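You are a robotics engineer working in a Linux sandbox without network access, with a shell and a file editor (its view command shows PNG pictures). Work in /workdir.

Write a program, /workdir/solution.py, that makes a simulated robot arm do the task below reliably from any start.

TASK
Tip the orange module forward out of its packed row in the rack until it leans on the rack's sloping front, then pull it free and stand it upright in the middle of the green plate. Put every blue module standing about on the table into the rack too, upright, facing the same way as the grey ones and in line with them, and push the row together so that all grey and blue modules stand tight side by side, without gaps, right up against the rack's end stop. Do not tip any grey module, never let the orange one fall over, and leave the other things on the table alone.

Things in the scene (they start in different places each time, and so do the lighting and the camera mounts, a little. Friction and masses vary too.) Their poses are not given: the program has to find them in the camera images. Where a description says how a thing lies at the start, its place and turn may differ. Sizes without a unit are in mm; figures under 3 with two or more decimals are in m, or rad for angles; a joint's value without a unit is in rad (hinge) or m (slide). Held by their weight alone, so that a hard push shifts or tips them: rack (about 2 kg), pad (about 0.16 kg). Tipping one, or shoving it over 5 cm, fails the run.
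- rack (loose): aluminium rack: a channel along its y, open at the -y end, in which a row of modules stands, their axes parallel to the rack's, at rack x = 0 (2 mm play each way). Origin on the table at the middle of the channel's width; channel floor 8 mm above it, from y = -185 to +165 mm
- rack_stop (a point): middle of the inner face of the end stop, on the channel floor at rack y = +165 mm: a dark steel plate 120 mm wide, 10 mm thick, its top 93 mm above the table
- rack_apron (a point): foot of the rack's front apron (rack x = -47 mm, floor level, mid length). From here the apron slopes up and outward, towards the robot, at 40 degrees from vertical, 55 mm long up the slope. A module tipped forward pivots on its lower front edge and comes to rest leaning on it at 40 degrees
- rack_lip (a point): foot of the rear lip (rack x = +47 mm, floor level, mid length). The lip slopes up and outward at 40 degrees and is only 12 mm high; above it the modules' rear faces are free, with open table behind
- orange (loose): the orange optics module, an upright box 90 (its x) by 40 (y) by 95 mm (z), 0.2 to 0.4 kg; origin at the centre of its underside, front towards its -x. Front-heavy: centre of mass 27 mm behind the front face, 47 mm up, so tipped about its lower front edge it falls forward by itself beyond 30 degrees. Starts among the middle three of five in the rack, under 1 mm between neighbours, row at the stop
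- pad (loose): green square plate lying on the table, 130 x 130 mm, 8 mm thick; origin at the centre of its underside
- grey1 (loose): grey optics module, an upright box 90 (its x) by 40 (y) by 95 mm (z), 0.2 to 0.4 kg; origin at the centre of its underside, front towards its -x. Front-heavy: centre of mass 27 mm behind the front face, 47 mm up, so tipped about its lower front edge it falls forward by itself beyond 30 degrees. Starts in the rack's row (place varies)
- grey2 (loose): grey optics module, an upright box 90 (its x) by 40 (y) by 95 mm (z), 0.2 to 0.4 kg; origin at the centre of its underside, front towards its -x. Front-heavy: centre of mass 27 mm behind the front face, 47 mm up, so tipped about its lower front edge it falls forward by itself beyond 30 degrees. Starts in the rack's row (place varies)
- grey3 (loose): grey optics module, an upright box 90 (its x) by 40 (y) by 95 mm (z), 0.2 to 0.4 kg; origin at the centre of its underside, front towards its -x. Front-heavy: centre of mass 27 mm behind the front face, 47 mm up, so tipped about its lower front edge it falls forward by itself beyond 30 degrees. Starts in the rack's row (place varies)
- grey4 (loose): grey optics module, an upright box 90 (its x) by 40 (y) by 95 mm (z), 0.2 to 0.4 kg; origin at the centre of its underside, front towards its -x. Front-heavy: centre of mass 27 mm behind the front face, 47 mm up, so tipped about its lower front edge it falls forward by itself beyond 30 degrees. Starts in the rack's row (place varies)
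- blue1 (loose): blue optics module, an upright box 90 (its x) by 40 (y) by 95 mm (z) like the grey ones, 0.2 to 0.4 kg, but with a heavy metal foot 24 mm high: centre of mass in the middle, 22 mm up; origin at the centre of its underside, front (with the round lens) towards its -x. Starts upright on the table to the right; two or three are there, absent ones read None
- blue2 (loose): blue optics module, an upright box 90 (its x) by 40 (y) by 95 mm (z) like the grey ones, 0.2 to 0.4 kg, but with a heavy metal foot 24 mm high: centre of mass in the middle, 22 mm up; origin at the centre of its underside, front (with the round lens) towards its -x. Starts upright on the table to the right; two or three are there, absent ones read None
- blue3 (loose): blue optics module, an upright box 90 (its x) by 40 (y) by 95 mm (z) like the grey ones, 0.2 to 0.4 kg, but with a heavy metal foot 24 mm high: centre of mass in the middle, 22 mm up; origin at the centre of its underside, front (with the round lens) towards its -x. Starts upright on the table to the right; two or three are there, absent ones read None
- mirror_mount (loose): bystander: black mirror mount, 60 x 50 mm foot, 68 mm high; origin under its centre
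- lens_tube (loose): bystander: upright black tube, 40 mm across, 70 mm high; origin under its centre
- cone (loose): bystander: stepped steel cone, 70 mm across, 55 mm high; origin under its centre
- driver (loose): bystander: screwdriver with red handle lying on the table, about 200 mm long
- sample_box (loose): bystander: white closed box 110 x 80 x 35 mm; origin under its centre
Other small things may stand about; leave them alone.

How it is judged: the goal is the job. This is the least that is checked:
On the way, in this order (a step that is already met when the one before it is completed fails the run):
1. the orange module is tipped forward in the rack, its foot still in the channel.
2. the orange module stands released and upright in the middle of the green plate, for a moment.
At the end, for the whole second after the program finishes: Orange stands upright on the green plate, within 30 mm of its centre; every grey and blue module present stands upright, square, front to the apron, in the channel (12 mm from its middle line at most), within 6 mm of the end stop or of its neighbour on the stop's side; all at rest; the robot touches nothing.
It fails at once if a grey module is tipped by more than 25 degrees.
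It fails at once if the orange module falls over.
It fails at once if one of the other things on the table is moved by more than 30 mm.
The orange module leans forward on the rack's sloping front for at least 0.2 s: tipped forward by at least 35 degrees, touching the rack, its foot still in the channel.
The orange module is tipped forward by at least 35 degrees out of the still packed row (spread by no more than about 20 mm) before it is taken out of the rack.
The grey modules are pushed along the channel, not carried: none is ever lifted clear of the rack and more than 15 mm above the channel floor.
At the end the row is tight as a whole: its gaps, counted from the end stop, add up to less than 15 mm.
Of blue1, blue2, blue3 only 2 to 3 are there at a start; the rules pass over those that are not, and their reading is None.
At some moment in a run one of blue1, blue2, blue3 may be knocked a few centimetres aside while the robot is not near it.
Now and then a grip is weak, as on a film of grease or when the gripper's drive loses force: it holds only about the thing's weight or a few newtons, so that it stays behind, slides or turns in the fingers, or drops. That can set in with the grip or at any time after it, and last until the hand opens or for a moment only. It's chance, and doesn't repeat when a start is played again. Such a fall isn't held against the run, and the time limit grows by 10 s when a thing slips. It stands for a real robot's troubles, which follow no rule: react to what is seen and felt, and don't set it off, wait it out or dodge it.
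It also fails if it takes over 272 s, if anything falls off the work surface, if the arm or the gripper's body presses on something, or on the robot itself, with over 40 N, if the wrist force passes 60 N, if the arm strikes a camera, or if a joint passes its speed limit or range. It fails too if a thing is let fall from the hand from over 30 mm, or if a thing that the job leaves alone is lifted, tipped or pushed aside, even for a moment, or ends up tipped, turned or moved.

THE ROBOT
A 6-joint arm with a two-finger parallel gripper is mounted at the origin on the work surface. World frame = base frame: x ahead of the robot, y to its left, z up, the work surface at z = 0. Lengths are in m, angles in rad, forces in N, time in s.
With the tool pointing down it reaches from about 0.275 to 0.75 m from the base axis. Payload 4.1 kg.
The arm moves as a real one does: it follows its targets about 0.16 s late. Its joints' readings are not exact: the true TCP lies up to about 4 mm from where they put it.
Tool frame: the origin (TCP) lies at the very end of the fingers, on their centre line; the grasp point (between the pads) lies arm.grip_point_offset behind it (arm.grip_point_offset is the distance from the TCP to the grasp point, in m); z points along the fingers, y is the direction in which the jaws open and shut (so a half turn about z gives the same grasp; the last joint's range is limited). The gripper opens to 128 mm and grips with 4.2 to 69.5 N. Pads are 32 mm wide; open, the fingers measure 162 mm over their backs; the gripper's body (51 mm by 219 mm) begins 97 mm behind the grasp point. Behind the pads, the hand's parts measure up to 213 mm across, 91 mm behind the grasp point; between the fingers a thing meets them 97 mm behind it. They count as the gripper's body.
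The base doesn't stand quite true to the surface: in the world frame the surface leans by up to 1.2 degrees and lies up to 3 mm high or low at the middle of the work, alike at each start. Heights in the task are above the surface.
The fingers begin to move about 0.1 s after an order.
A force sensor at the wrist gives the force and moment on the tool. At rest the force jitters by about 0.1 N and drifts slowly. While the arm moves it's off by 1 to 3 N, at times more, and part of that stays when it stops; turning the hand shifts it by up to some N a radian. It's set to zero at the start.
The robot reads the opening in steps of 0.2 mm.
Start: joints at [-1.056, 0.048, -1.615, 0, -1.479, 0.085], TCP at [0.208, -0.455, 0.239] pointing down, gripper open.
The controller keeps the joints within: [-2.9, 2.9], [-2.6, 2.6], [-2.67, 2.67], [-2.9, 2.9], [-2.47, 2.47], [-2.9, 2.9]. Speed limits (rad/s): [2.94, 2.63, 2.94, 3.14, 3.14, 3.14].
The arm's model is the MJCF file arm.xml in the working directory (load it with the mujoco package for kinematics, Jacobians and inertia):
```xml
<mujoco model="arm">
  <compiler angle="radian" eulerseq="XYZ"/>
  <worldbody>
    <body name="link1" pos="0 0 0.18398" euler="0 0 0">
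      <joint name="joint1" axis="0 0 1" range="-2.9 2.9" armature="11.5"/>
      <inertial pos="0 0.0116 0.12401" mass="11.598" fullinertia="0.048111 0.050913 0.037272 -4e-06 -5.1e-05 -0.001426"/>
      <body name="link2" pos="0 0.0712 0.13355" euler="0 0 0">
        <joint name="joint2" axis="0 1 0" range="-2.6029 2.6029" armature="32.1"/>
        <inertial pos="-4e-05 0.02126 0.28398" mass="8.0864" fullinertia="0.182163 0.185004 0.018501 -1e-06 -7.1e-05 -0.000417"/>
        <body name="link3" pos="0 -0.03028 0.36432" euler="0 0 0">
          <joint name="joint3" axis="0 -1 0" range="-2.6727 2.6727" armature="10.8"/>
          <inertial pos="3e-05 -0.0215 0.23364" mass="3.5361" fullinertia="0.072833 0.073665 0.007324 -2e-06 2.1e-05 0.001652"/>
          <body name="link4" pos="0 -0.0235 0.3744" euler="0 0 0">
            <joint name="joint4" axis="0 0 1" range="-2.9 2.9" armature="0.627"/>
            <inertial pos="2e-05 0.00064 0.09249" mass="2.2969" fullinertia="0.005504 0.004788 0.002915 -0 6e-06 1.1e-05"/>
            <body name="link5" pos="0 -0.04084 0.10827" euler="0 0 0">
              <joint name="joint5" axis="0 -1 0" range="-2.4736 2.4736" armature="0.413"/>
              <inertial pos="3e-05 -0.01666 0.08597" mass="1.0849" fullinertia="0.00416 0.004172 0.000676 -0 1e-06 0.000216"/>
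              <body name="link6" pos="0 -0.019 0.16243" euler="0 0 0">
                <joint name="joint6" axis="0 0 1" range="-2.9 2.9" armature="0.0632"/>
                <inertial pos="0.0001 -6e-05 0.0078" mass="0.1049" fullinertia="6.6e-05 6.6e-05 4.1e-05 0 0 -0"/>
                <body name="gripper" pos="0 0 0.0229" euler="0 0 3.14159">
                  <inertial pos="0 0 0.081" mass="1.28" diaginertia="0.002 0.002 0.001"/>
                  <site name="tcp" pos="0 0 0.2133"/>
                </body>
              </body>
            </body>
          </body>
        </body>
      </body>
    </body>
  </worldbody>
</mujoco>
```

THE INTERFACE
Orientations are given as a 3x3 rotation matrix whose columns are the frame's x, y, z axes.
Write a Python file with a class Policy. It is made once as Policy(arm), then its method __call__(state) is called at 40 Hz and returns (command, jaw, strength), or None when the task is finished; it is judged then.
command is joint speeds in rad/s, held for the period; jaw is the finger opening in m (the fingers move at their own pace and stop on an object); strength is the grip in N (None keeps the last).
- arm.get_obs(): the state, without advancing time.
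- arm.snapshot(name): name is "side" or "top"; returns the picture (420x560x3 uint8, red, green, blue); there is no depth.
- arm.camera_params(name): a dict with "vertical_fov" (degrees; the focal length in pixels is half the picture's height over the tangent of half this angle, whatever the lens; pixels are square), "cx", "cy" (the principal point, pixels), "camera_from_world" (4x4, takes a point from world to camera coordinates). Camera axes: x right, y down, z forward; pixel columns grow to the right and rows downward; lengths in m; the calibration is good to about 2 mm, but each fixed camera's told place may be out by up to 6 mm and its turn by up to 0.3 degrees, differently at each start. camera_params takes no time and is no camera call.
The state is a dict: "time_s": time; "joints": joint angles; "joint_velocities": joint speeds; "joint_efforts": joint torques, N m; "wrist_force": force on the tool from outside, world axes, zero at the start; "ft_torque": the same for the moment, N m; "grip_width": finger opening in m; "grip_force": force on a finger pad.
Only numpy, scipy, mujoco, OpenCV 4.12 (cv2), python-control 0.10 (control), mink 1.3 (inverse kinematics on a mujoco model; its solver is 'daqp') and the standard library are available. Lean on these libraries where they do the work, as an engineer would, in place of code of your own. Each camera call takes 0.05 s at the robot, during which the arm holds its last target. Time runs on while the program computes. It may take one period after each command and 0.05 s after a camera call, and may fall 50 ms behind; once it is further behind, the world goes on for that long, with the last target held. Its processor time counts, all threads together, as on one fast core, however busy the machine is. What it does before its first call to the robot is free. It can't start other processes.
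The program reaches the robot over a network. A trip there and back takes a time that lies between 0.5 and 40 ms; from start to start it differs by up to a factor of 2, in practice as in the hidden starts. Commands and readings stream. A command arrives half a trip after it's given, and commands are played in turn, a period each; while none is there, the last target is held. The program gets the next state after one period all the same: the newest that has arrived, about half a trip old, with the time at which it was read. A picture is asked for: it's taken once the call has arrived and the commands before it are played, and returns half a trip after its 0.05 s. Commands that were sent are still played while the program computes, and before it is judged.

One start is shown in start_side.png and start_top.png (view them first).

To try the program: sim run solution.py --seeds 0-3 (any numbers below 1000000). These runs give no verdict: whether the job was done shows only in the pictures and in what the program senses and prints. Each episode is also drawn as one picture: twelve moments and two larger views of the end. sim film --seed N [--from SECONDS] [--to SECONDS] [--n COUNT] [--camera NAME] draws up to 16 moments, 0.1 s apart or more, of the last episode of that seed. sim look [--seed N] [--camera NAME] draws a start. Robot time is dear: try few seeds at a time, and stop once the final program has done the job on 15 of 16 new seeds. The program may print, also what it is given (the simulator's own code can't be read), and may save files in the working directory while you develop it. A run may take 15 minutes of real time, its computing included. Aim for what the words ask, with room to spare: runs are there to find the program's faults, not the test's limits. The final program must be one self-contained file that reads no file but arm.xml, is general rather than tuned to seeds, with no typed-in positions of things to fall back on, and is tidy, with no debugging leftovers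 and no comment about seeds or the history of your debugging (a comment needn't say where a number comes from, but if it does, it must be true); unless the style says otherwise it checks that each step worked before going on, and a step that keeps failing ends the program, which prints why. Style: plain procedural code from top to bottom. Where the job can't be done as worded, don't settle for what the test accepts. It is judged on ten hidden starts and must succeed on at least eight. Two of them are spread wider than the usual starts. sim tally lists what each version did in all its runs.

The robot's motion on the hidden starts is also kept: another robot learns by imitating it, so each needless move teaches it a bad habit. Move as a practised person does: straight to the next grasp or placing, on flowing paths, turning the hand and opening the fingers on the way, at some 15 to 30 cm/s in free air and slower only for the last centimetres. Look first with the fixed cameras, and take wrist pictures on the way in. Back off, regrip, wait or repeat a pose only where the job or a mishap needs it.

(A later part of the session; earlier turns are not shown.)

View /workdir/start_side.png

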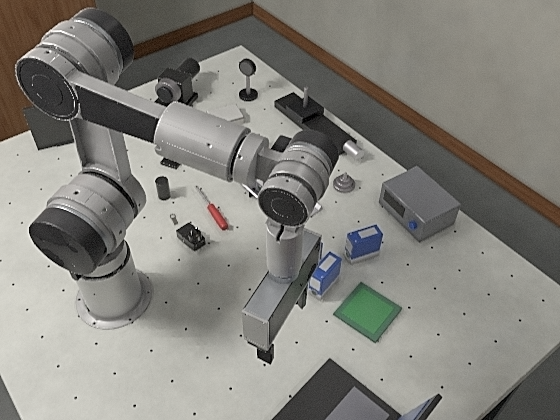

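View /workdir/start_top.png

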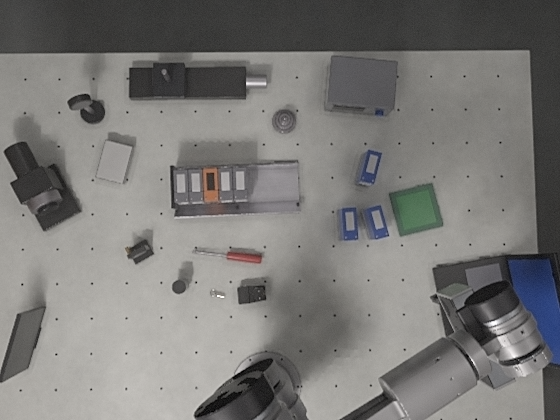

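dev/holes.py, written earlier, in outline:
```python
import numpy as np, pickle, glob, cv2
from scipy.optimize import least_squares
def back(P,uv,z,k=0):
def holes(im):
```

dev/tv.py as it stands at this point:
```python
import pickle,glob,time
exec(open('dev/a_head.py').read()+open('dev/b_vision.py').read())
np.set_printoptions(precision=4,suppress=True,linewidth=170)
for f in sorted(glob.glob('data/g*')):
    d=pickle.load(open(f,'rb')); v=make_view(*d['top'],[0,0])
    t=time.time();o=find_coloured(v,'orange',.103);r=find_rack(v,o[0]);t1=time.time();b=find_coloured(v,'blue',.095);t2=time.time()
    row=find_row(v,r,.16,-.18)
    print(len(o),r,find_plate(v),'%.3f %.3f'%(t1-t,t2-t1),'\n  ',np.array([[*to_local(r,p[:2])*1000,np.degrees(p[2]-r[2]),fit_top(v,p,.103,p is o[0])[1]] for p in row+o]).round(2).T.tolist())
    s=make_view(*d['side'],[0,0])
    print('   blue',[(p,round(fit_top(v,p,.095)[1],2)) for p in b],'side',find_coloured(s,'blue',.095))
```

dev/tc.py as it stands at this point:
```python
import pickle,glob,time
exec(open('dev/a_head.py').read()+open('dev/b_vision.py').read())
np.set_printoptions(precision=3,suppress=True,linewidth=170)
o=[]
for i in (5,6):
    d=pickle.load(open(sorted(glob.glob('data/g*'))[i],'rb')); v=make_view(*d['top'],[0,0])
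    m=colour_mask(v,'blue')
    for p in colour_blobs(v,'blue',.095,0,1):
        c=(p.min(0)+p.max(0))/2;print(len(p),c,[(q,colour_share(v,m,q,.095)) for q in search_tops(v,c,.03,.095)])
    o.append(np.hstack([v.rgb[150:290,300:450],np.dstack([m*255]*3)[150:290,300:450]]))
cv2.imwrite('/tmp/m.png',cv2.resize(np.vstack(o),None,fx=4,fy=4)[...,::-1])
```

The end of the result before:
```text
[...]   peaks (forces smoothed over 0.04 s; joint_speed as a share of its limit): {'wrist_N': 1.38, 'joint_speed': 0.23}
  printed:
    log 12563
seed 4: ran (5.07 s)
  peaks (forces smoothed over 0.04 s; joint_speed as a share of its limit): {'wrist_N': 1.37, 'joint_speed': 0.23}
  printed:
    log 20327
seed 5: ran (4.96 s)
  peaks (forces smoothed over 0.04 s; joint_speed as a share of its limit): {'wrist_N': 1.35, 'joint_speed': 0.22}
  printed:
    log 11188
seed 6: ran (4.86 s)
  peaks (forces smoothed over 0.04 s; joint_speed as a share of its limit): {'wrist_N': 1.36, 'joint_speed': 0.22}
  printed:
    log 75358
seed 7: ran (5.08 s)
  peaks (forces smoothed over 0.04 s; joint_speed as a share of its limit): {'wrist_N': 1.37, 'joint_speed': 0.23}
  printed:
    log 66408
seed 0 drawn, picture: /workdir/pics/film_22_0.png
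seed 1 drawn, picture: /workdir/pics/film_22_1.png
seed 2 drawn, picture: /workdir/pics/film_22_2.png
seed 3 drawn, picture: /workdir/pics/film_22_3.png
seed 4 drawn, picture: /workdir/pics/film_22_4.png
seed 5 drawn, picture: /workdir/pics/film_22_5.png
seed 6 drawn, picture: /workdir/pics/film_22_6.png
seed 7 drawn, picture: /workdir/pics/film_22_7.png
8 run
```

```bash
cd /workdir; cat > dev/th.py <<'E'
import pickle,glob,time,sys
sys.path.insert(0,'dev')
from holes import holes
exec(open('dev/a_head.py').read()+open('dev/b_vision.py').read())
np.set_printoptions(precision=4,suppress=True,linewidth=170)
def grid_shift(v,at):
    w=back_project(v,holes(v.rgb),0); w=w[np.linalg.norm(w-at,axis=1)<.25]
    return -np.angle(np.exp(2j*np.pi*w/.1).mean(0))/2/np.pi*.1
if __name__=='__main__':
  o=[]
  for f in sorted(glob.glob('data/r*')):
    log,pics=pickle.load(open(f,'rb'))
    sh=grid_shift(make_view(*pics[0][1:3],[0,0]),[.6,.1])
    n,im,P,st,_=pics[1]; v=make_view(im,P,sh); p,R=forward(st['joints'])
    c=np.round(project(v,p+R@[0,0,-.13])).astype(int)-[60,50]
    z=cv2.resize(im[c[1]:c[1]+100,c[0]:c[0]+120],None,fx=5,fy=5,interpolation=cv2.INTER_CUBIC)
    for x in(-.0255,.0255):
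      for y in (-.1095,.1095):
        for zz in (-.1085,-.19):
            cv2.circle(z,tuple(np.round((project(v,p+R@[x,y,zz])-c+.5)*5).astype(int)),2,(255,0,0) if zz>-.15 else (0,255,0),-1)
    for x in(-.016,.016):
      for y in (-.052,-.035,.035,.052): cv2.circle(z,tuple(np.round((project(v,p+R@[x,y,0])-c+.5)*5).astype(int)),1,(255,255,0),-1)
    o.append(z)
  o.append(z*0)
  cv2.imwrite('/tmp/m.png',np.vstack([np.hstack(o[i:i+3]) for i in (0,3,6)])[...,::-1])
E
python dev/th.py
```

View /tmp/m.png

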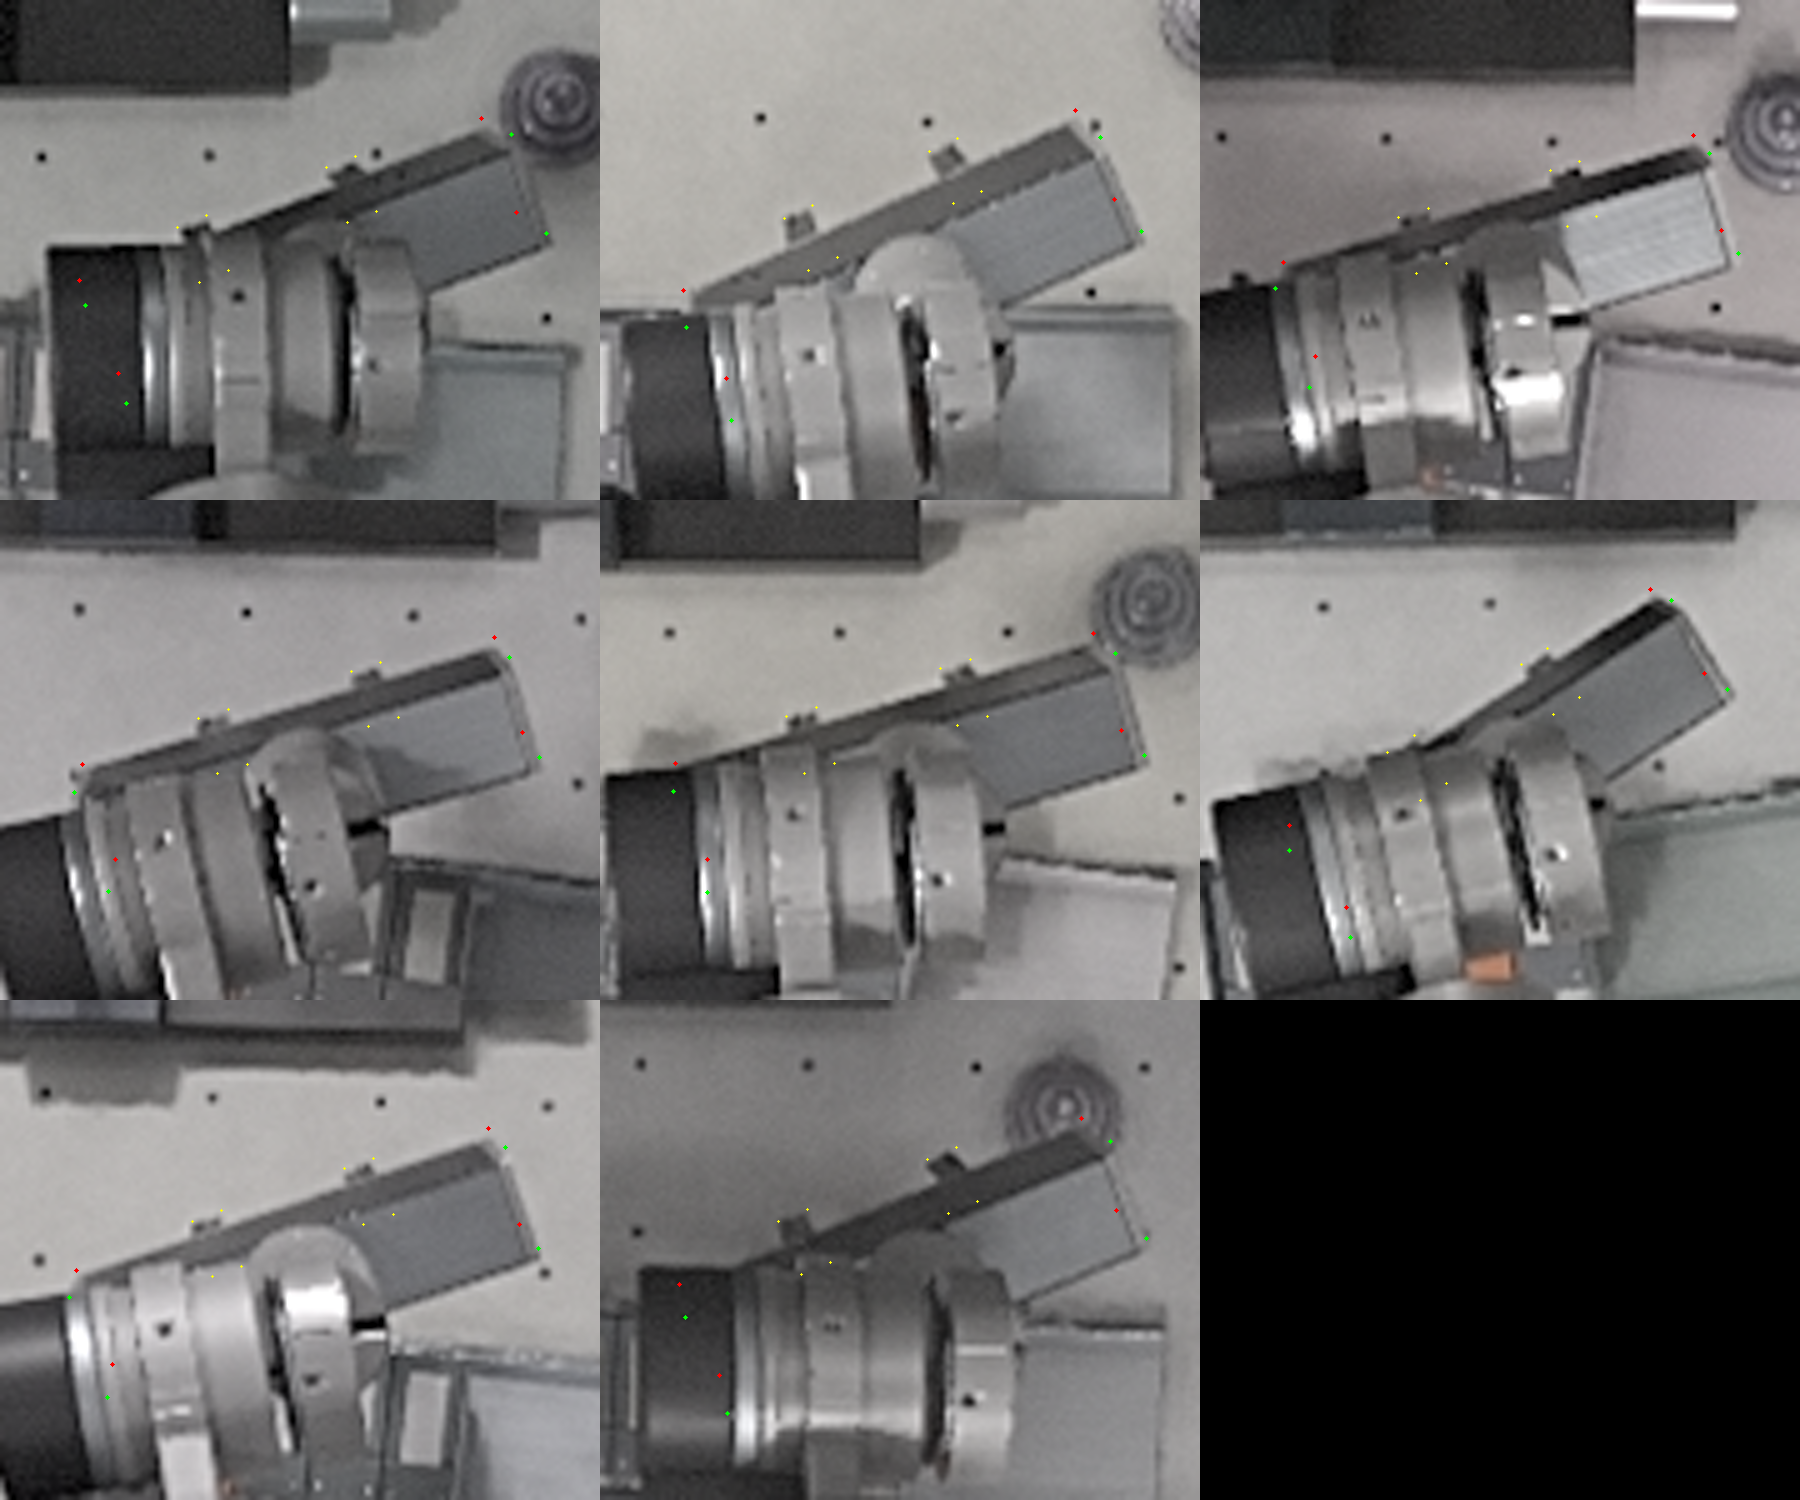

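```bash
cd /workdir; cat >> dev/b_vision.py <<'E'
def hand_outlines(view, state):
    """Outlines in the picture of the two fingers and of the gripper's body."""
    position, rotation = forward(state["joints"])
    inner = state["grip_width"] / 2
    boxes = [((-PAD_HALF, PAD_HALF), (side * inner, side * (inner + FINGER)), (-0.11, 0)) for side in (1, -1)]
    boxes.append(((-0.027, 0.027), (-0.111, 0.111), (-0.2, -0.103)))
    corners = [np.stack(np.meshgrid(*box), -1).reshape(-1, 3) @ rotation.T + position for box in boxes]
    return [cv2.convexHull(project(view, points).astype(np.float32))[:, 0] for points in corners]


def fingertip_shift(view, state):
    """Where the joints put the fingertips less where the picture shows them, or None if it does not."""
    zoom, half, search = 4, 30, 9
    position, _ = forward(state["joints"])
    expected = project(view, position)
    middle = np.round(expected)
    masks = []
    for outline in hand_outlines(view, state):
        corners = np.round(((outline - middle + half + 0.5) * zoom - 0.5) * 16).astype(np.int32)
        masks.append(cv2.fillConvexPoly(np.zeros((2 * half * zoom,) * 2, np.uint8), corners, 1, shift=4))
    brush = cv2.getStructuringElement(cv2.MORPH_ELLIPSE, (11, 11))
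    fingers, free = cv2.erode(masks[0] | masks[1], np.ones((2, 2)), anchor=(0, 0)), 1 - cv2.dilate(masks[2], brush)
    outside = (cv2.dilate(fingers, brush) - fingers) * free
    inside = (fingers - cv2.erode(fingers, brush)) * free
    pattern = (outside / outside.sum() - inside / inside.sum()).astype(np.float32)
    patch = cv2.getRectSubPix(np.log(view.grey + 20), (2 * (half + search),) * 2, tuple(middle - 0.5))
    contrast = cv2.matchTemplate(cv2.resize(patch, None, fx=zoom, fy=zoom), pattern, cv2.TM_CCORR)
    _, best, _, peak = cv2.minMaxLoc(contrast)
    print("contrast", best)
    if best < 0.15:
        return None
    return position[:2] - back_project(view, expected + np.array(peak) / zoom - search, position[2])


E
python - <<'E'
s=open('dev/d_test.py').read()
i=s.index('def job')
s='''def tipping_hand(rack, corner, tilt=np.radians(20)):
    yaw = rack[2] + np.radians(25)
    offset = hand_rotation(yaw, tilt) @ [-PAD_HALF, -(0.035 + FINGER), 0]
    return np.array([*(np.array([*to_table(rack, corner[:2]), corner[2]]) - offset), yaw, tilt])

def job(robot):
    position, rotation = forward(robot.q)
    robot.hand = np.array([*position, np.arctan2(rotation[1, 0], rotation[0, 0]), 0])
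    view = look(robot, "top")
    orange = find_coloured(view, "orange", FLOOR + HEIGHT)[0]
    rack = find_rack(view, orange)
    y = to_local(rack, orange[:2])[1]
    robot.jaw = 0.07
    yield from move(robot, [(tipping_hand(rack, [0.065, y + 0.002, 0.128], np.radians(32)), 0.3)], 0.6)
    yield from pause(robot, 0.25)
    view = look(robot, "top")
    shift = fingertip_shift(view, robot.arm.get_obs())
    print(shift)
    rack[:2] += shift; robot.shift["top"] = shift
    top = FLOOR + HEIGHT
    legs = [(tipping_hand(rack, [0.060, y + 0.002, top - 0.030]), 0.12)]
    pivot = np.array([-0.045, FLOOR])
    for a in np.radians(np.arange(0, 36, 5)):
        x, z = pivot + turn(a) @ [LENGTH + 0.005 * max(0, 1 - a / 0.35), HEIGHT - 0.020 + 0.006 * a / 0.6]
        legs.append((tipping_hand(rack, [x, y + 0.002, z]), 0.04 if a < 0.1 else 0.07))
    yield from move(robot, legs, 0.3)
    def oh(x, z, tilt): return np.array([*to_table(rack, [x, y - 0.0005]), z, rack[2], tilt])
    t = np.radians(22)
    yield from move(robot, [(tipping_hand(rack, [x, y + 0.002, z + 0.025]), 0.12), (oh(-0.105, 0.15, t), 0.15), (oh(-0.0695, 0.0675, t), 0.12)], 0.4)
    look(robot, "top"); look(robot, "side")
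    robot.jaw = 0.046
    yield from pause(robot, 0.3)
    robot.jaw, robot.strength = 0.0, 10
    yield from pause(robot, 0.8)
    robot.strength = 30
    yield from pause(robot, 0.5)
    yield from move(robot, [(oh(-0.0695 - 0.008, 0.0675 + 0.02, t), 0.05), (oh(-0.075, 0.185, t - LEAN), 0.1)], 0.4)
    yield from pause(robot, 0.5)
    look(robot, "top"); look(robot, "side")
    plate = find_plate(look(robot, "top"))
    g = np.array([*to_table([*plate, 0.6], [-0.024, 0]), 0.185, 0.6, t - LEAN])
    yield from move(robot, [(g, 0.25), (g - [0, 0, 0.185 - 0.078, 0, 0], 0.15)], 0.5)
    robot.strength = 10
    yield from pause(robot, 0.5)
    f0 = force(robot)[2]
    yield from move(robot, [(robot.hand - [0, 0, 0.025, 0, 0], 0.015)], 0.1, until=lambda: force(robot)[2] - f0 > 5)
    yield from pause(robot, 0.6)
    robot.jaw = 0.07
    yield from pause(robot, 0.5)
    yield from move(robot, [(g, 0.25)])

'''
open('dev/d_test.py','w').write(s)
E
cat > dev/lg.py <<'E'
import pickle,sys
exec(open('dev/a_head.py').read())
log,pics=pickle.load(open(f'data/r{sys.argv[1]}.pkl','rb'))
a,b,n=map(float,sys.argv[2:5])
F=lambda v,k=1,p=1:' '.join(f'{x*k:6.{p}f}' for x in v)
for st,h,j,s,nm in log[::int(n)]:
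    if a<=st['time_s']<=b: print('%.2f'%st['time_s'],'cmd',F(h[:3],1e3),'|',F(forward(st['joints'])[0],1e3),'| F',F(st['wrist_force']),'| w %.1f gf %.1f'%(st['grip_width']*1e3,st['grip_force']),' '.join(x for x in nm[1:] if not x.startswith(('command','move')))[-60:])
E
rm data/r*; cat dev/a_head.py dev/b_vision.py dev/c_motion.py dev/d_test.py dev/z_policy.py dev/debug.py > dev/t.py; sim run dev/t.py --seeds 0-1
```

```text
seed 0: ran (19.95 s, 0.05 s of it while the program computed)
  peaks (forces smoothed over 0.04 s; joint_speed as a share of its limit): {'wrist_N': 10.67, 'joint_speed': 0.37}
  printed:
    contrast 0.8191916346549988
    [-0.0007 -0.0007]
    log 34288
seed 1: ran (20.54 s)
  peaks (forces smoothed over 0.04 s; joint_speed as a share of its limit): {'wrist_N': 10.06, 'joint_speed': 0.36}
  printed:
    contrast 0.7191059589385986
    [ 0.0095 -0.009 ]
    log 64861
seed 0 drawn, picture: /workdir/pics/film_24_0.png
seed 1 drawn, picture: /workdir/pics/film_24_1.png
2 run
```

```bash
cd /workdir; python dev/lg.py 64861 4 20 4
```

View /workdir/pics/film_24_1.png

```text
4.03 cmd  697.0  180.0  105.5 |  695.4  182.2  128.3 | F   -1.5    0.9    0.5 | w 70.1 gf 0.0 
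4.12 cmd  698.2  178.2   93.7 |  697.4  181.2  117.1 | F   -0.2    0.6    0.8 | w 70.1 gf 0.0 
4.22 cmd  698.9  176.6   83.7 |  698.6  179.7  103.8 | F    0.3    0.6   -0.2 | w 70.1 gf 0.0 
4.33 cmd  697.6  175.6   80.9 |  699.5  178.1   91.2 | F    0.1    0.9    0.0 | w 70.1 gf 0.0 
4.42 cmd  694.9  175.2   83.3 |  700.1  177.0   82.0 | F    0.7    0.4    0.1 | w 70.1 gf 0.0 
4.53 cmd  692.1  174.9   86.1 |  697.9  176.0   78.8 | F    1.0    1.3   -0.6 | w 70.1 gf 0.0 
4.62 cmd  689.3  174.5   89.0 |  694.2  175.1   82.5 | F    0.6    0.8   -0.1 | w 70.1 gf 0.0 
4.72 cmd  686.6  174.2   91.9 |  691.9  174.7   89.2 | F    0.1    0.8    0.6 | w 70.1 gf 0.0 
4.83 cmd  683.8  173.8   94.8 |  690.1  174.6   94.1 | F    0.2    1.2    0.5 | w 70.1 gf 0.0 
4.92 cmd  680.3  173.4   98.3 |  687.4  174.3   95.8 | F   -0.1    1.0   -0.1 | w 70.1 gf 0.0 
5.03 cmd  675.5  172.7  102.6 |  683.7  173.8   96.6 | F    1.0    1.0    0.1 | w 70.1 gf 0.4 
5.12 cmd  670.0  172.0  107.0 |  679.4  173.2   98.9 | F    1.0    0.9    0.1 | w 70.1 gf 0.3 
5.22 cmd  664.4  171.3  111.0 |  674.5  172.6  103.4 | F    0.7    1.6   -0.1 | w 70.1 gf 0.2 
5.33 cmd  658.5  170.6  114.7 |  669.3  172.0  108.7 | F   -0.0    0.9    0.3 | w 70.1 gf 0.2 
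5.42 cmd  652.5  169.8  118.2 |  663.9  171.4  113.3 | F    0.3    0.8   -0.4 | w 70.1 gf 0.1 
5.53 cmd  646.4  169.0  121.6 |  658.0  170.6  116.8 | F    1.0    1.0    0.9 | w 70.1 gf 0.3 
5.62 cmd  640.2  168.2  124.7 |  652.0  169.8  119.9 | F    0.7    1.3    1.6 | w 70.1 gf 0.7 
5.72 cmd  633.8  167.4  127.5 |  645.9  169.0  123.1 | F    0.8    1.3    1.3 | w 70.1 gf 0.6 
5.83 cmd  627.5  166.6  129.8 |  639.6  168.2  126.1 | F    0.6    1.1    1.3 | w 70.1 gf 0.6 
5.92 cmd  623.4  166.1  131.2 |  633.2  167.4  128.7 | F    0.1    1.5    1.0 | w 70.1 gf 0.6 
6.03 cmd  622.5  165.9  131.5 |  627.3  166.6  130.9 | F    0.1    0.8    0.9 | w 70.1 gf 0.3 
6.12 cmd  622.5  165.9  131.8 |  623.8  166.2  132.4 | F   -0.4    1.1    0.1 | w 70.1 gf 0.0 
6.22 cmd  622.5  165.9  134.6 |  623.3  166.2  132.7 | F   -0.1    1.2    0.3 | w 70.1 gf 0.0 
6.33 cmd  622.3  166.0  142.4 |  622.7  166.0  132.5 | F   -0.3    1.0   -0.5 | w 70.1 gf 0.0 
6.42 cmd  619.2  166.5  151.2 |  621.7  165.7  134.8 | F    0.4    1.4   -0.6 | w 70.1 gf 0.0 
6.53 cmd  610.0  168.2  155.2 |  621.5  165.7  142.7 | F    0.6    0.5   -0.2 | w 70.1 gf 0.0 
6.62 cmd  596.1  170.6  155.2 |  619.7  166.8  152.6 | F    1.9    0.8    0.9 | w 70.1 gf 0.0 
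6.72 cmd  581.3  173.2  154.4 |  610.4  168.7  157.5 | F    0.7   -0.1    1.3 | w 70.1 gf 0.0 
6.83 cmd  566.6  175.8  153.6 |  595.4  171.1  157.3 | F   -0.2    1.0   -0.7 | w 70.1 gf 0.0 
6.92 cmd  551.8  178.4  152.9 |  579.4  173.6  156.2 | F   -1.0    1.3   -0.0 | w 70.1 gf 0.0 
7.03 cmd  537.1  181.0  152.1 |  564.4  176.4  155.7 | F   -0.1    0.8    0.3 | w 70.1 gf 0.0 
7.12 cmd  522.3  183.6  151.4 |  549.8  179.1  155.2 | F   -0.4    1.7    1.0 | w 70.1 gf 0.0 
7.22 cmd  508.7  186.1  150.0 |  535.0  181.8  154.4 | F   -0.1    0.2   -0.8 | w 70.1 gf 0.0 
7.33 cmd  501.2  188.0  145.4 |  520.7  184.6  153.6 | F   -0.7    0.2    0.5 | w 70.1 gf 0.0 
7.42 cmd  501.8  189.0  136.6 |  508.8  187.5  152.0 | F   -1.1    0.8    0.5 | w 70.1 gf 0.0 
7.53 cmd  506.2  189.6  125.7 |  503.6  190.2  147.8 | F   -1.3    0.8    0.6 | w 70.1 gf 0.0 
7.62 cmd  510.9  190.2  114.7 |  505.1  191.5  139.8 | F   -0.8    0.5    0.7 | w 70.1 gf 0.0 
7.72 cmd  515.6  190.8  103.6 |  509.2  191.7  127.1 | F    0.3    0.6    0.9 | w 70.1 gf 0.0 
7.83 cmd  520.3  191.4   92.6 |  513.0  190.8  112.5 | F   -0.6    1.7    1.0 | w 70.1 gf 0.0 
7.92 cmd  525.0  192.0   81.7 |  516.9  190.5   99.8 | F   -0.3    0.2    0.5 | w 70.1 gf 0.0 
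8.03 cmd  528.8  192.5   72.7 |  521.5  191.0   89.3 | F   -0.3    1.6    0.5 | w 70.1 gf 0.0 
8.12 cmd  530.7  192.8   68.3 |  525.7  191.7   79.6 | F    0.7    0.8    0.0 | w 70.1 gf 0.0 
8.22 cmd  531.1  192.8   67.5 |  528.6  192.0   71.6 | F    0.1    1.1   -0.5 | w 70.1 gf 0.0 
8.45 cmd  531.1  192.8   67.5 |  531.4  193.0   68.1 | F    0.3    0.9   -0.1 | w 70.1 gf 0.0 pause:307
8.55 cmd  531.1  192.8   67.5 |  532.0  193.4   69.3 | F   -0.1    1.0    0.5 | w 66.6 gf 0.0 pause:307
8.65 cmd  531.1  192.8   67.5 |  532.2  193.5   69.5 | F   -0.1    0.8    0.2 | w 50.5 gf 0.0 pause:307
8.75 cmd  531.1  192.8   67.5 |  532.2  193.5   69.5 | F    0.0    0.8    0.3 | w 46.5 gf 0.0 pause:307
8.85 cmd  531.1  192.8   67.5 |  532.0  193.4   69.0 | F    0.2   -0.4    0.8 | w 42.7 gf 0.3 pause:307
8.95 cmd  531.1  192.8   67.5 |  532.0  193.4   68.7 | F   -1.5    0.7    5.2 | w 40.1 gf 9.9 pause:307
9.05 cmd  531.1  192.8   67.5 |  532.1  193.4   68.7 | F   -1.7    0.2    5.1 | w 40.1 gf 9.9 pause:307
9.15 cmd  531.1  192.8   67.5 |  532.1  193.4   68.7 | F   -1.8    0.2    5.8 | w 40.1 gf 9.9 pause:307
9.25 cmd  531.1  192.8   67.5 |  532.1  193.4   68.7 | F   -1.8    0.2    5.8 | w 40.1 gf 9.9 pause:307
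9.35 cmd  531.1  192.8   67.5 |  532.1  193.4   68.7 | F   -1.9    0.1    5.8 | w 40.1 gf 9.9 pause:307
9.45 cmd  531.1  192.8   67.5 |  532.1  193.4   68.7 | F   -1.9    0.1    5.9 | w 40.1 gf 9.9 pause:307
9.55 cmd  531.1  192.8   67.5 |  532.2  193.5   68.7 | F   -0.7    1.2    4.6 | w 39.9 gf 29.8 pause:307
9.65 cmd  531.1  192.8   67.5 |  532.2  193.5   68.7 | F   -0.8    1.2    5.0 | w 39.9 gf 29.8 pause:307
9.75 cmd  531.1  192.8   67.5 |  532.2  193.5   68.7 | F   -1.2    1.3    6.6 | w 39.9 gf 29.8 pause:307
9.85 cmd  531.1  192.8   67.5 |  532.2  193.5   68.7 | F   -1.4    1.3    6.7 | w 39.9 gf 29.8 pause:307
9.95 cmd  531.1  192.8   67.5 |  532.2  193.5   68.7 | F   -1.4    1.3    6.7 | w 39.9 gf 29.8 pause:307
10.05 cmd  531.0  192.8   67.6 |  532.2  193.5   68.7 | F   -1.4    1.4    6.8 | w 39.9 gf 29.8 
10.15 cmd  530.6  192.7   68.7 |  532.2  193.5   68.7 | F   -1.3    1.3    6.7 | w 39.9 gf 29.8 
10.25 cmd  529.4  192.6   71.8 |  532.2  193.5   68.7 | F   -0.2    1.9    4.2 | w 39.9 gf 29.8 
10.35 cmd  527.6  192.4   76.2 |  531.3  192.6   69.5 | F    2.7    1.1   -1.0 | w 39.9 gf 29.8 
10.45 cmd  525.8  192.1   80.9 |  529.2  191.7   72.2 | F    0.3    1.3   -2.2 | w 39.9 gf 29.8 
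10.55 cmd  524.2  191.9   86.2 |  527.2  191.6   76.9 | F    0.1    0.3   -3.0 | w 39.9 gf 29.8 
10.65 cmd  523.5  191.8   93.6 |  524.8  191.5   82.2 | F    0.3    0.7   -2.8 | w 39.9 gf 29.8 
10.75 cmd  523.5  191.8  102.8 |  521.1  191.2   87.6 | F   -0.7    1.0   -3.8 | w 39.9 gf 29.8 
10.85 cmd  523.8  191.9  112.6 |  520.0  191.0   96.4 | F   -1.5    1.4   -2.5 | w 39.9 gf 29.8 
10.95 cmd  524.0  191.9  122.4 |  522.4  191.8  107.5 | F    0.3    1.5   -1.4 | w 39.9 gf 29.8 
11.05 cmd  524.3  191.9  132.1 |  524.8  192.4  117.7 | F   -0.2    0.6   -1.5 | w 39.9 gf 29.8 
11.15 cmd  524.5  192.0  141.9 |  525.3  192.4  126.7 | F    0.7    0.7   -2.9 | w 39.9 gf 29.8 
11.25 cmd  524.8  192.0  151.7 |  525.1  192.4  135.8 | F    0.8    1.0   -2.4 | w 39.9 gf 29.8 
11.35 cmd  525.0  192.0  161.5 |  525.3  192.5  145.6 | F    0.8    1.3   -2.8 | w 39.9 gf 29.8 
11.45 cmd  525.3  192.0  171.2 |  525.5  192.6  155.4 | F    0.7   -0.1   -3.0 | w 39.9 gf 29.8 
11.55 cmd  525.5  192.1  179.6 |  525.8  192.8  165.2 | F    0.2    0.5   -1.9 | w 39.9 gf 29.8 
11.65 cmd  525.6  192.1  184.0 |  526.8  193.2  174.2 | F    0.3    0.2   -2.3 | w 39.9 gf 29.8 
11.75 cmd  525.6  192.1  185.0 |  529.1  193.7  180.0 | F    1.1    0.8   -2.2 | w 39.9 gf 29.8 
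11.85 cmd  525.6  192.1  185.0 |  529.9  193.8  181.7 | F    1.0    0.7   -2.3 | w 39.9 gf 29.8 pause:307
11.95 cmd  525.6  192.1  185.0 |  527.5  193.0  182.6 | F    0.8    0.6   -2.9 | w 39.9 gf 29.8 pause:307
12.05 cmd  525.6  192.1  185.0 |  525.0  192.3  185.0 | F    0.4    0.6   -2.9 | w 39.9 gf 29.8 pause:307
12.15 cmd  525.6  192.1  185.0 |  525.0  192.3  187.3 | F    0.4    0.8   -2.8 | w 39.9 gf 29.8 pause:307
12.25 cmd  525.6  192.1  185.0 |  525.6  192.4  187.7 | F    0.4    1.0   -2.8 | w 39.9 gf 29.8 pause:307
12.53 cmd  525.6  192.0  185.0 |  525.8  192.2  185.2 | F    0.3    0.9   -2.7 | w 39.9 gf 29.8 
12.63 cmd  525.8  189.8  185.0 |  525.9  192.2  185.2 | F    0.3    1.1   -2.2 | w 39.9 gf 29.8 
12.73 cmd  526.5  180.8  185.0 |  526.1  191.8  185.2 | F    0.2    1.2   -2.2 | w 39.9 gf 29.8 
12.83 cmd  527.8  162.8  185.0 |  526.3  188.2  185.2 | F    0.6    2.2   -2.7 | w 39.9 gf 29.8 
12.93 cmd  529.6  139.1  185.0 |  527.3  176.6  184.9 | F    1.3    2.6   -2.3 | w 39.9 gf 29.8 
13.03 cmd  531.5  114.2  185.0 |  528.5  157.4  184.9 | F   -0.1    1.7   -2.1 | w 39.9 gf 29.8 
13.13 cmd  533.4   89.3  185.0 |  530.2  133.9  185.3 | F    0.8    2.3   -1.7 | w 39.9 gf 29.8 
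13.23 cmd  535.2   64.3  185.0 |  532.0  109.0  185.6 | F    1.8    1.1   -2.6 | w 39.9 gf 29.8 
13.33 cmd  537.1   39.4  185.0 |  533.9   84.1  185.8 | F    1.1    1.2   -2.9 | w 39.9 gf 29.8 
13.43 cmd  539.0   14.5  185.0 |  535.8   59.2  185.7 | F   -0.2    0.8   -3.0 | w 39.9 gf 29.8 
13.53 cmd  540.9  -10.5  185.0 |  537.6   34.3  185.7 | F   -0.1    1.2   -3.3 | w 39.9 gf 29.8 
13.63 cmd  542.7  -35.4  185.0 |  539.5    9.3  185.7 | F    0.7    0.6   -3.0 | w 39.9 gf 29.8 
13.73 cmd  544.6  -60.3  185.0 |  541.4  -15.6  185.9 | F    0.5    1.1   -2.9 | w 39.9 gf 29.8 
13.83 cmd  546.5  -85.2  185.0 |  542.9  -40.5  186.2 | F    1.1    0.6   -3.7 | w 39.9 gf 29.8 
13.93 cmd  548.4 -110.2  185.0 |  544.6  -65.4  186.1 | F    0.2    1.3   -2.7 | w 39.9 gf 29.8 
14.03 cmd  550.2 -135.1  185.0 |  546.4  -90.3  186.0 | F    0.4    0.6   -2.9 | w 39.9 gf 29.8 
14.13 cmd  552.1 -160.0  185.0 |  548.3 -115.2  186.0 | F    0.6    0.9   -2.8 | w 39.9 gf 29.8 
14.23 cmd  554.0 -185.0  185.0 |  550.1 -140.1  186.0 | F   -0.3    0.7   -1.5 | w 39.9 gf 29.8 
14.33 cmd  555.9 -209.9  185.0 |  552.0 -165.0  186.0 | F   -0.2    1.0   -2.3 | w 39.9 gf 29.8 
14.43 cmd  557.8 -234.8  185.0 |  553.8 -189.9  186.0 | F    0.1    1.7   -3.0 | w 39.9 gf 29.8 
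14.53 cmd  559.6 -259.8  185.0 |  555.6 -214.8  186.1 | F   -0.0    1.8   -3.3 | w 39.9 gf 29.8 
14.63 cmd  561.5 -284.7  185.0 |  557.5 -239.7  186.1 | F    0.4    1.7   -2.8 | w 39.9 gf 29.8 
14.73 cmd  563.4 -309.6  185.0 |  559.3 -264.6  186.1 | F   -0.4    1.2   -2.7 | w 39.9 gf 29.8 
14.83 cmd  565.3 -334.5  185.0 |  561.1 -289.5  186.1 | F    0.4    1.2   -2.9 | w 39.9 gf 29.8 
14.93 cmd  567.1 -359.4  185.0 |  563.2 -314.4  186.1 | F    0.0    0.8   -3.1 | w 39.9 gf 29.8 
15.03 cmd  568.9 -382.6  183.9 |  565.4 -339.5  186.1 | F    0.6    0.2   -2.8 | w 39.9 gf 29.8 
15.13 cmd  570.2 -399.5  179.1 |  567.3 -364.0  185.8 | F    0.1    0.4   -2.7 | w 39.9 gf 29.8 
15.23 cmd  570.8 -407.4  168.9 |  569.2 -386.0  183.7 | F   -0.2    0.4   -2.6 | w 39.9 gf 29.8 
15.33 cmd  570.9 -409.1  154.9 |  570.5 -401.4  177.0 | F    0.5   -0.7   -2.1 | w 39.9 gf 29.8 
15.43 cmd  570.9 -409.2  139.9 |  571.1 -407.8  165.2 | F    0.0   -0.3   -1.6 | w 39.9 gf 29.8 
15.53 cmd  570.9 -409.2  124.9 |  570.5 -408.4  151.2 | F   -0.1    1.4   -2.8 | w 39.9 gf 29.8 
15.63 cmd  570.9 -409.2  109.9 |  570.0 -408.2  137.3 | F   -0.3    0.9   -3.0 | w 39.9 gf 29.8 
15.73 cmd  570.9 -409.2   95.6 |  570.8 -408.5  123.2 | F    0.2    1.9   -3.3 | w 39.9 gf 29.8 
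15.83 cmd  570.9 -409.2   84.8 |  571.4 -408.9  108.4 | F    0.4    0.7   -3.0 | w 39.9 gf 29.8 
15.93 cmd  570.9 -409.2   79.4 |  571.0 -408.9   94.0 | F    0.4    1.2   -2.9 | w 39.9 gf 29.8 
16.03 cmd  570.9 -409.2   78.0 |  570.3 -408.6   83.5 | F   -0.4    0.9   -3.9 | w 39.9 gf 29.8 
16.13 cmd  570.9 -409.2   78.0 |  570.5 -408.7   79.0 | F   -0.2    1.0   -3.8 | w 39.9 gf 29.8 pause:307
16.23 cmd  570.9 -409.2   78.0 |  571.3 -409.2   78.6 | F    0.1    1.2   -2.9 | w 40.1 gf 9.9 pause:307
16.33 cmd  570.9 -409.2   78.0 |  571.7 -409.4   78.8 | F    0.3    1.3   -2.6 | w 40.1 gf 9.9 pause:307
16.43 cmd  570.9 -409.2   78.0 |  571.9 -409.4   79.0 | F    0.2    1.1   -2.7 | w 40.1 gf 9.9 pause:307
16.53 cmd  570.9 -409.2   78.0 |  571.9 -409.5   79.0 | F    0.2    1.2   -2.8 | w 40.1 gf 9.9 pause:307
16.63 cmd  570.9 -409.2   77.9 |  571.8 -409.4   78.9 | F    0.2    1.2   -2.9 | w 40.1 gf 9.9 
16.73 cmd  570.9 -409.2   76.7 |  571.7 -409.4   78.8 | F    0.1    1.2   -2.6 | w 40.1 gf 9.9 
16.83 cmd  570.9 -409.2   75.2 |  571.8 -409.4   78.5 | F    0.1    1.2   -3.0 | w 40.1 gf 9.9 
16.93 cmd  570.9 -409.2   73.7 |  571.9 -409.4   77.7 | F    0.3    1.2   -2.5 | w 40.1 gf 9.9 
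17.03 cmd  570.9 -409.2   72.2 |  571.8 -409.4   76.1 | F    0.4    1.0   -2.5 | w 40.1 gf 9.9 
17.13 cmd  570.9 -409.2   70.7 |  571.5 -409.3   74.1 | F   -0.0    1.5   -2.7 | w 40.1 gf 9.9 
17.23 cmd  570.9 -409.2   69.2 |  571.4 -409.2   72.2 | F    0.3    1.2   -2.9 | w 40.1 gf 9.9 
17.33 cmd  570.9 -409.2   68.8 |  571.5 -409.6   71.2 | F    1.6    1.7    5.9 | w 40.1 gf 10.0 pause:307
17.43 cmd  570.9 -409.2   68.8 |  571.9 -409.8   71.0 | F    1.6    2.7    7.8 | w 39.9 gf 10.0 pause:307
17.53 cmd  570.9 -409.2   68.8 |  571.9 -409.8   70.9 | F    1.6    3.1    9.4 | w 39.9 gf 10.0 pause:307
17.63 cmd  570.9 -409.2   68.8 |  571.9 -409.8   70.9 | F    1.6    3.2    9.4 | w 39.9 gf 10.0 pause:307
17.73 cmd  570.9 -409.2   68.8 |  572.0 -409.8   70.9 | F    1.4    3.3    9.6 | w 39.9 gf 10.0 pause:307
17.83 cmd  570.9 -409.2   68.8 |  572.0 -409.8   70.9 | F    1.3    3.4    9.6 | w 39.9 gf 10.0 pause:307
17.93 cmd  570.9 -409.2   68.8 |  572.0 -409.8   70.9 | F    1.3    3.5    9.5 | w 39.9 gf 10.0 pause:307
18.03 cmd  570.9 -409.2   68.8 |  572.0 -409.9   70.6 | F    0.4    1.3   -0.3 | w 43.4 gf 0.0 pause:307
18.13 cmd  570.9 -409.2   68.8 |  571.5 -409.7   69.7 | F    0.2    1.3   -0.3 | w 61.4 gf 0.0 pause:307
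18.23 cmd  570.9 -409.2   68.8 |  571.1 -409.6   69.1 | F    0.2    0.9   -0.0 | w 68.9 gf 0.0 pause:307
18.33 cmd  570.9 -409.2   68.8 |  571.1 -409.6   69.1 | F    0.4    0.8   -0.1 | w 69.9 gf 0.0 pause:307
18.43 cmd  570.9 -409.2   69.3 |  571.1 -409.6   69.1 | F    0.2    0.8   -0.1 | w 70.1 gf 0.0 
18.53 cmd  570.9 -409.2   75.2 |  571.1 -409.5   69.0 | F    0.3    0.9    0.2 | w 70.1 gf 0.0 
18.63 cmd  570.9 -409.2   91.8 |  570.4 -409.1   69.8 | F    0.5    1.0   -1.0 | w 70.1 gf 0.0 
18.73 cmd  570.9 -409.2  115.7 |  569.0 -408.3   77.2 | F   -0.3    0.5   -1.7 | w 70.1 gf 0.0 
18.83 cmd  570.9 -409.2  140.7 |  569.4 -408.6   95.8 | F   -0.2    1.4   -0.8 | w 70.1 gf 0.0 
18.93 cmd  570.9 -409.2  164.1 |  571.0 -409.4  121.5 | F    0.6    0.5    0.0 | w 70.1 gf 0.0 
19.03 cmd  570.9 -409.2  179.6 |  572.2 -409.7  147.6 | F   -0.3    1.3    0.6 | w 70.1 gf 0.0 
19.13 cmd  570.9 -409.2  184.7 |  573.3 -409.9  169.6 | F   -0.2    0.1    0.6 | w 70.1 gf 0.0 
19.23 cmd  570.9 -409.2  185.0 |  574.1 -410.3  182.8 | F    1.0    0.5    1.3 | w 70.1 gf 0.0
```

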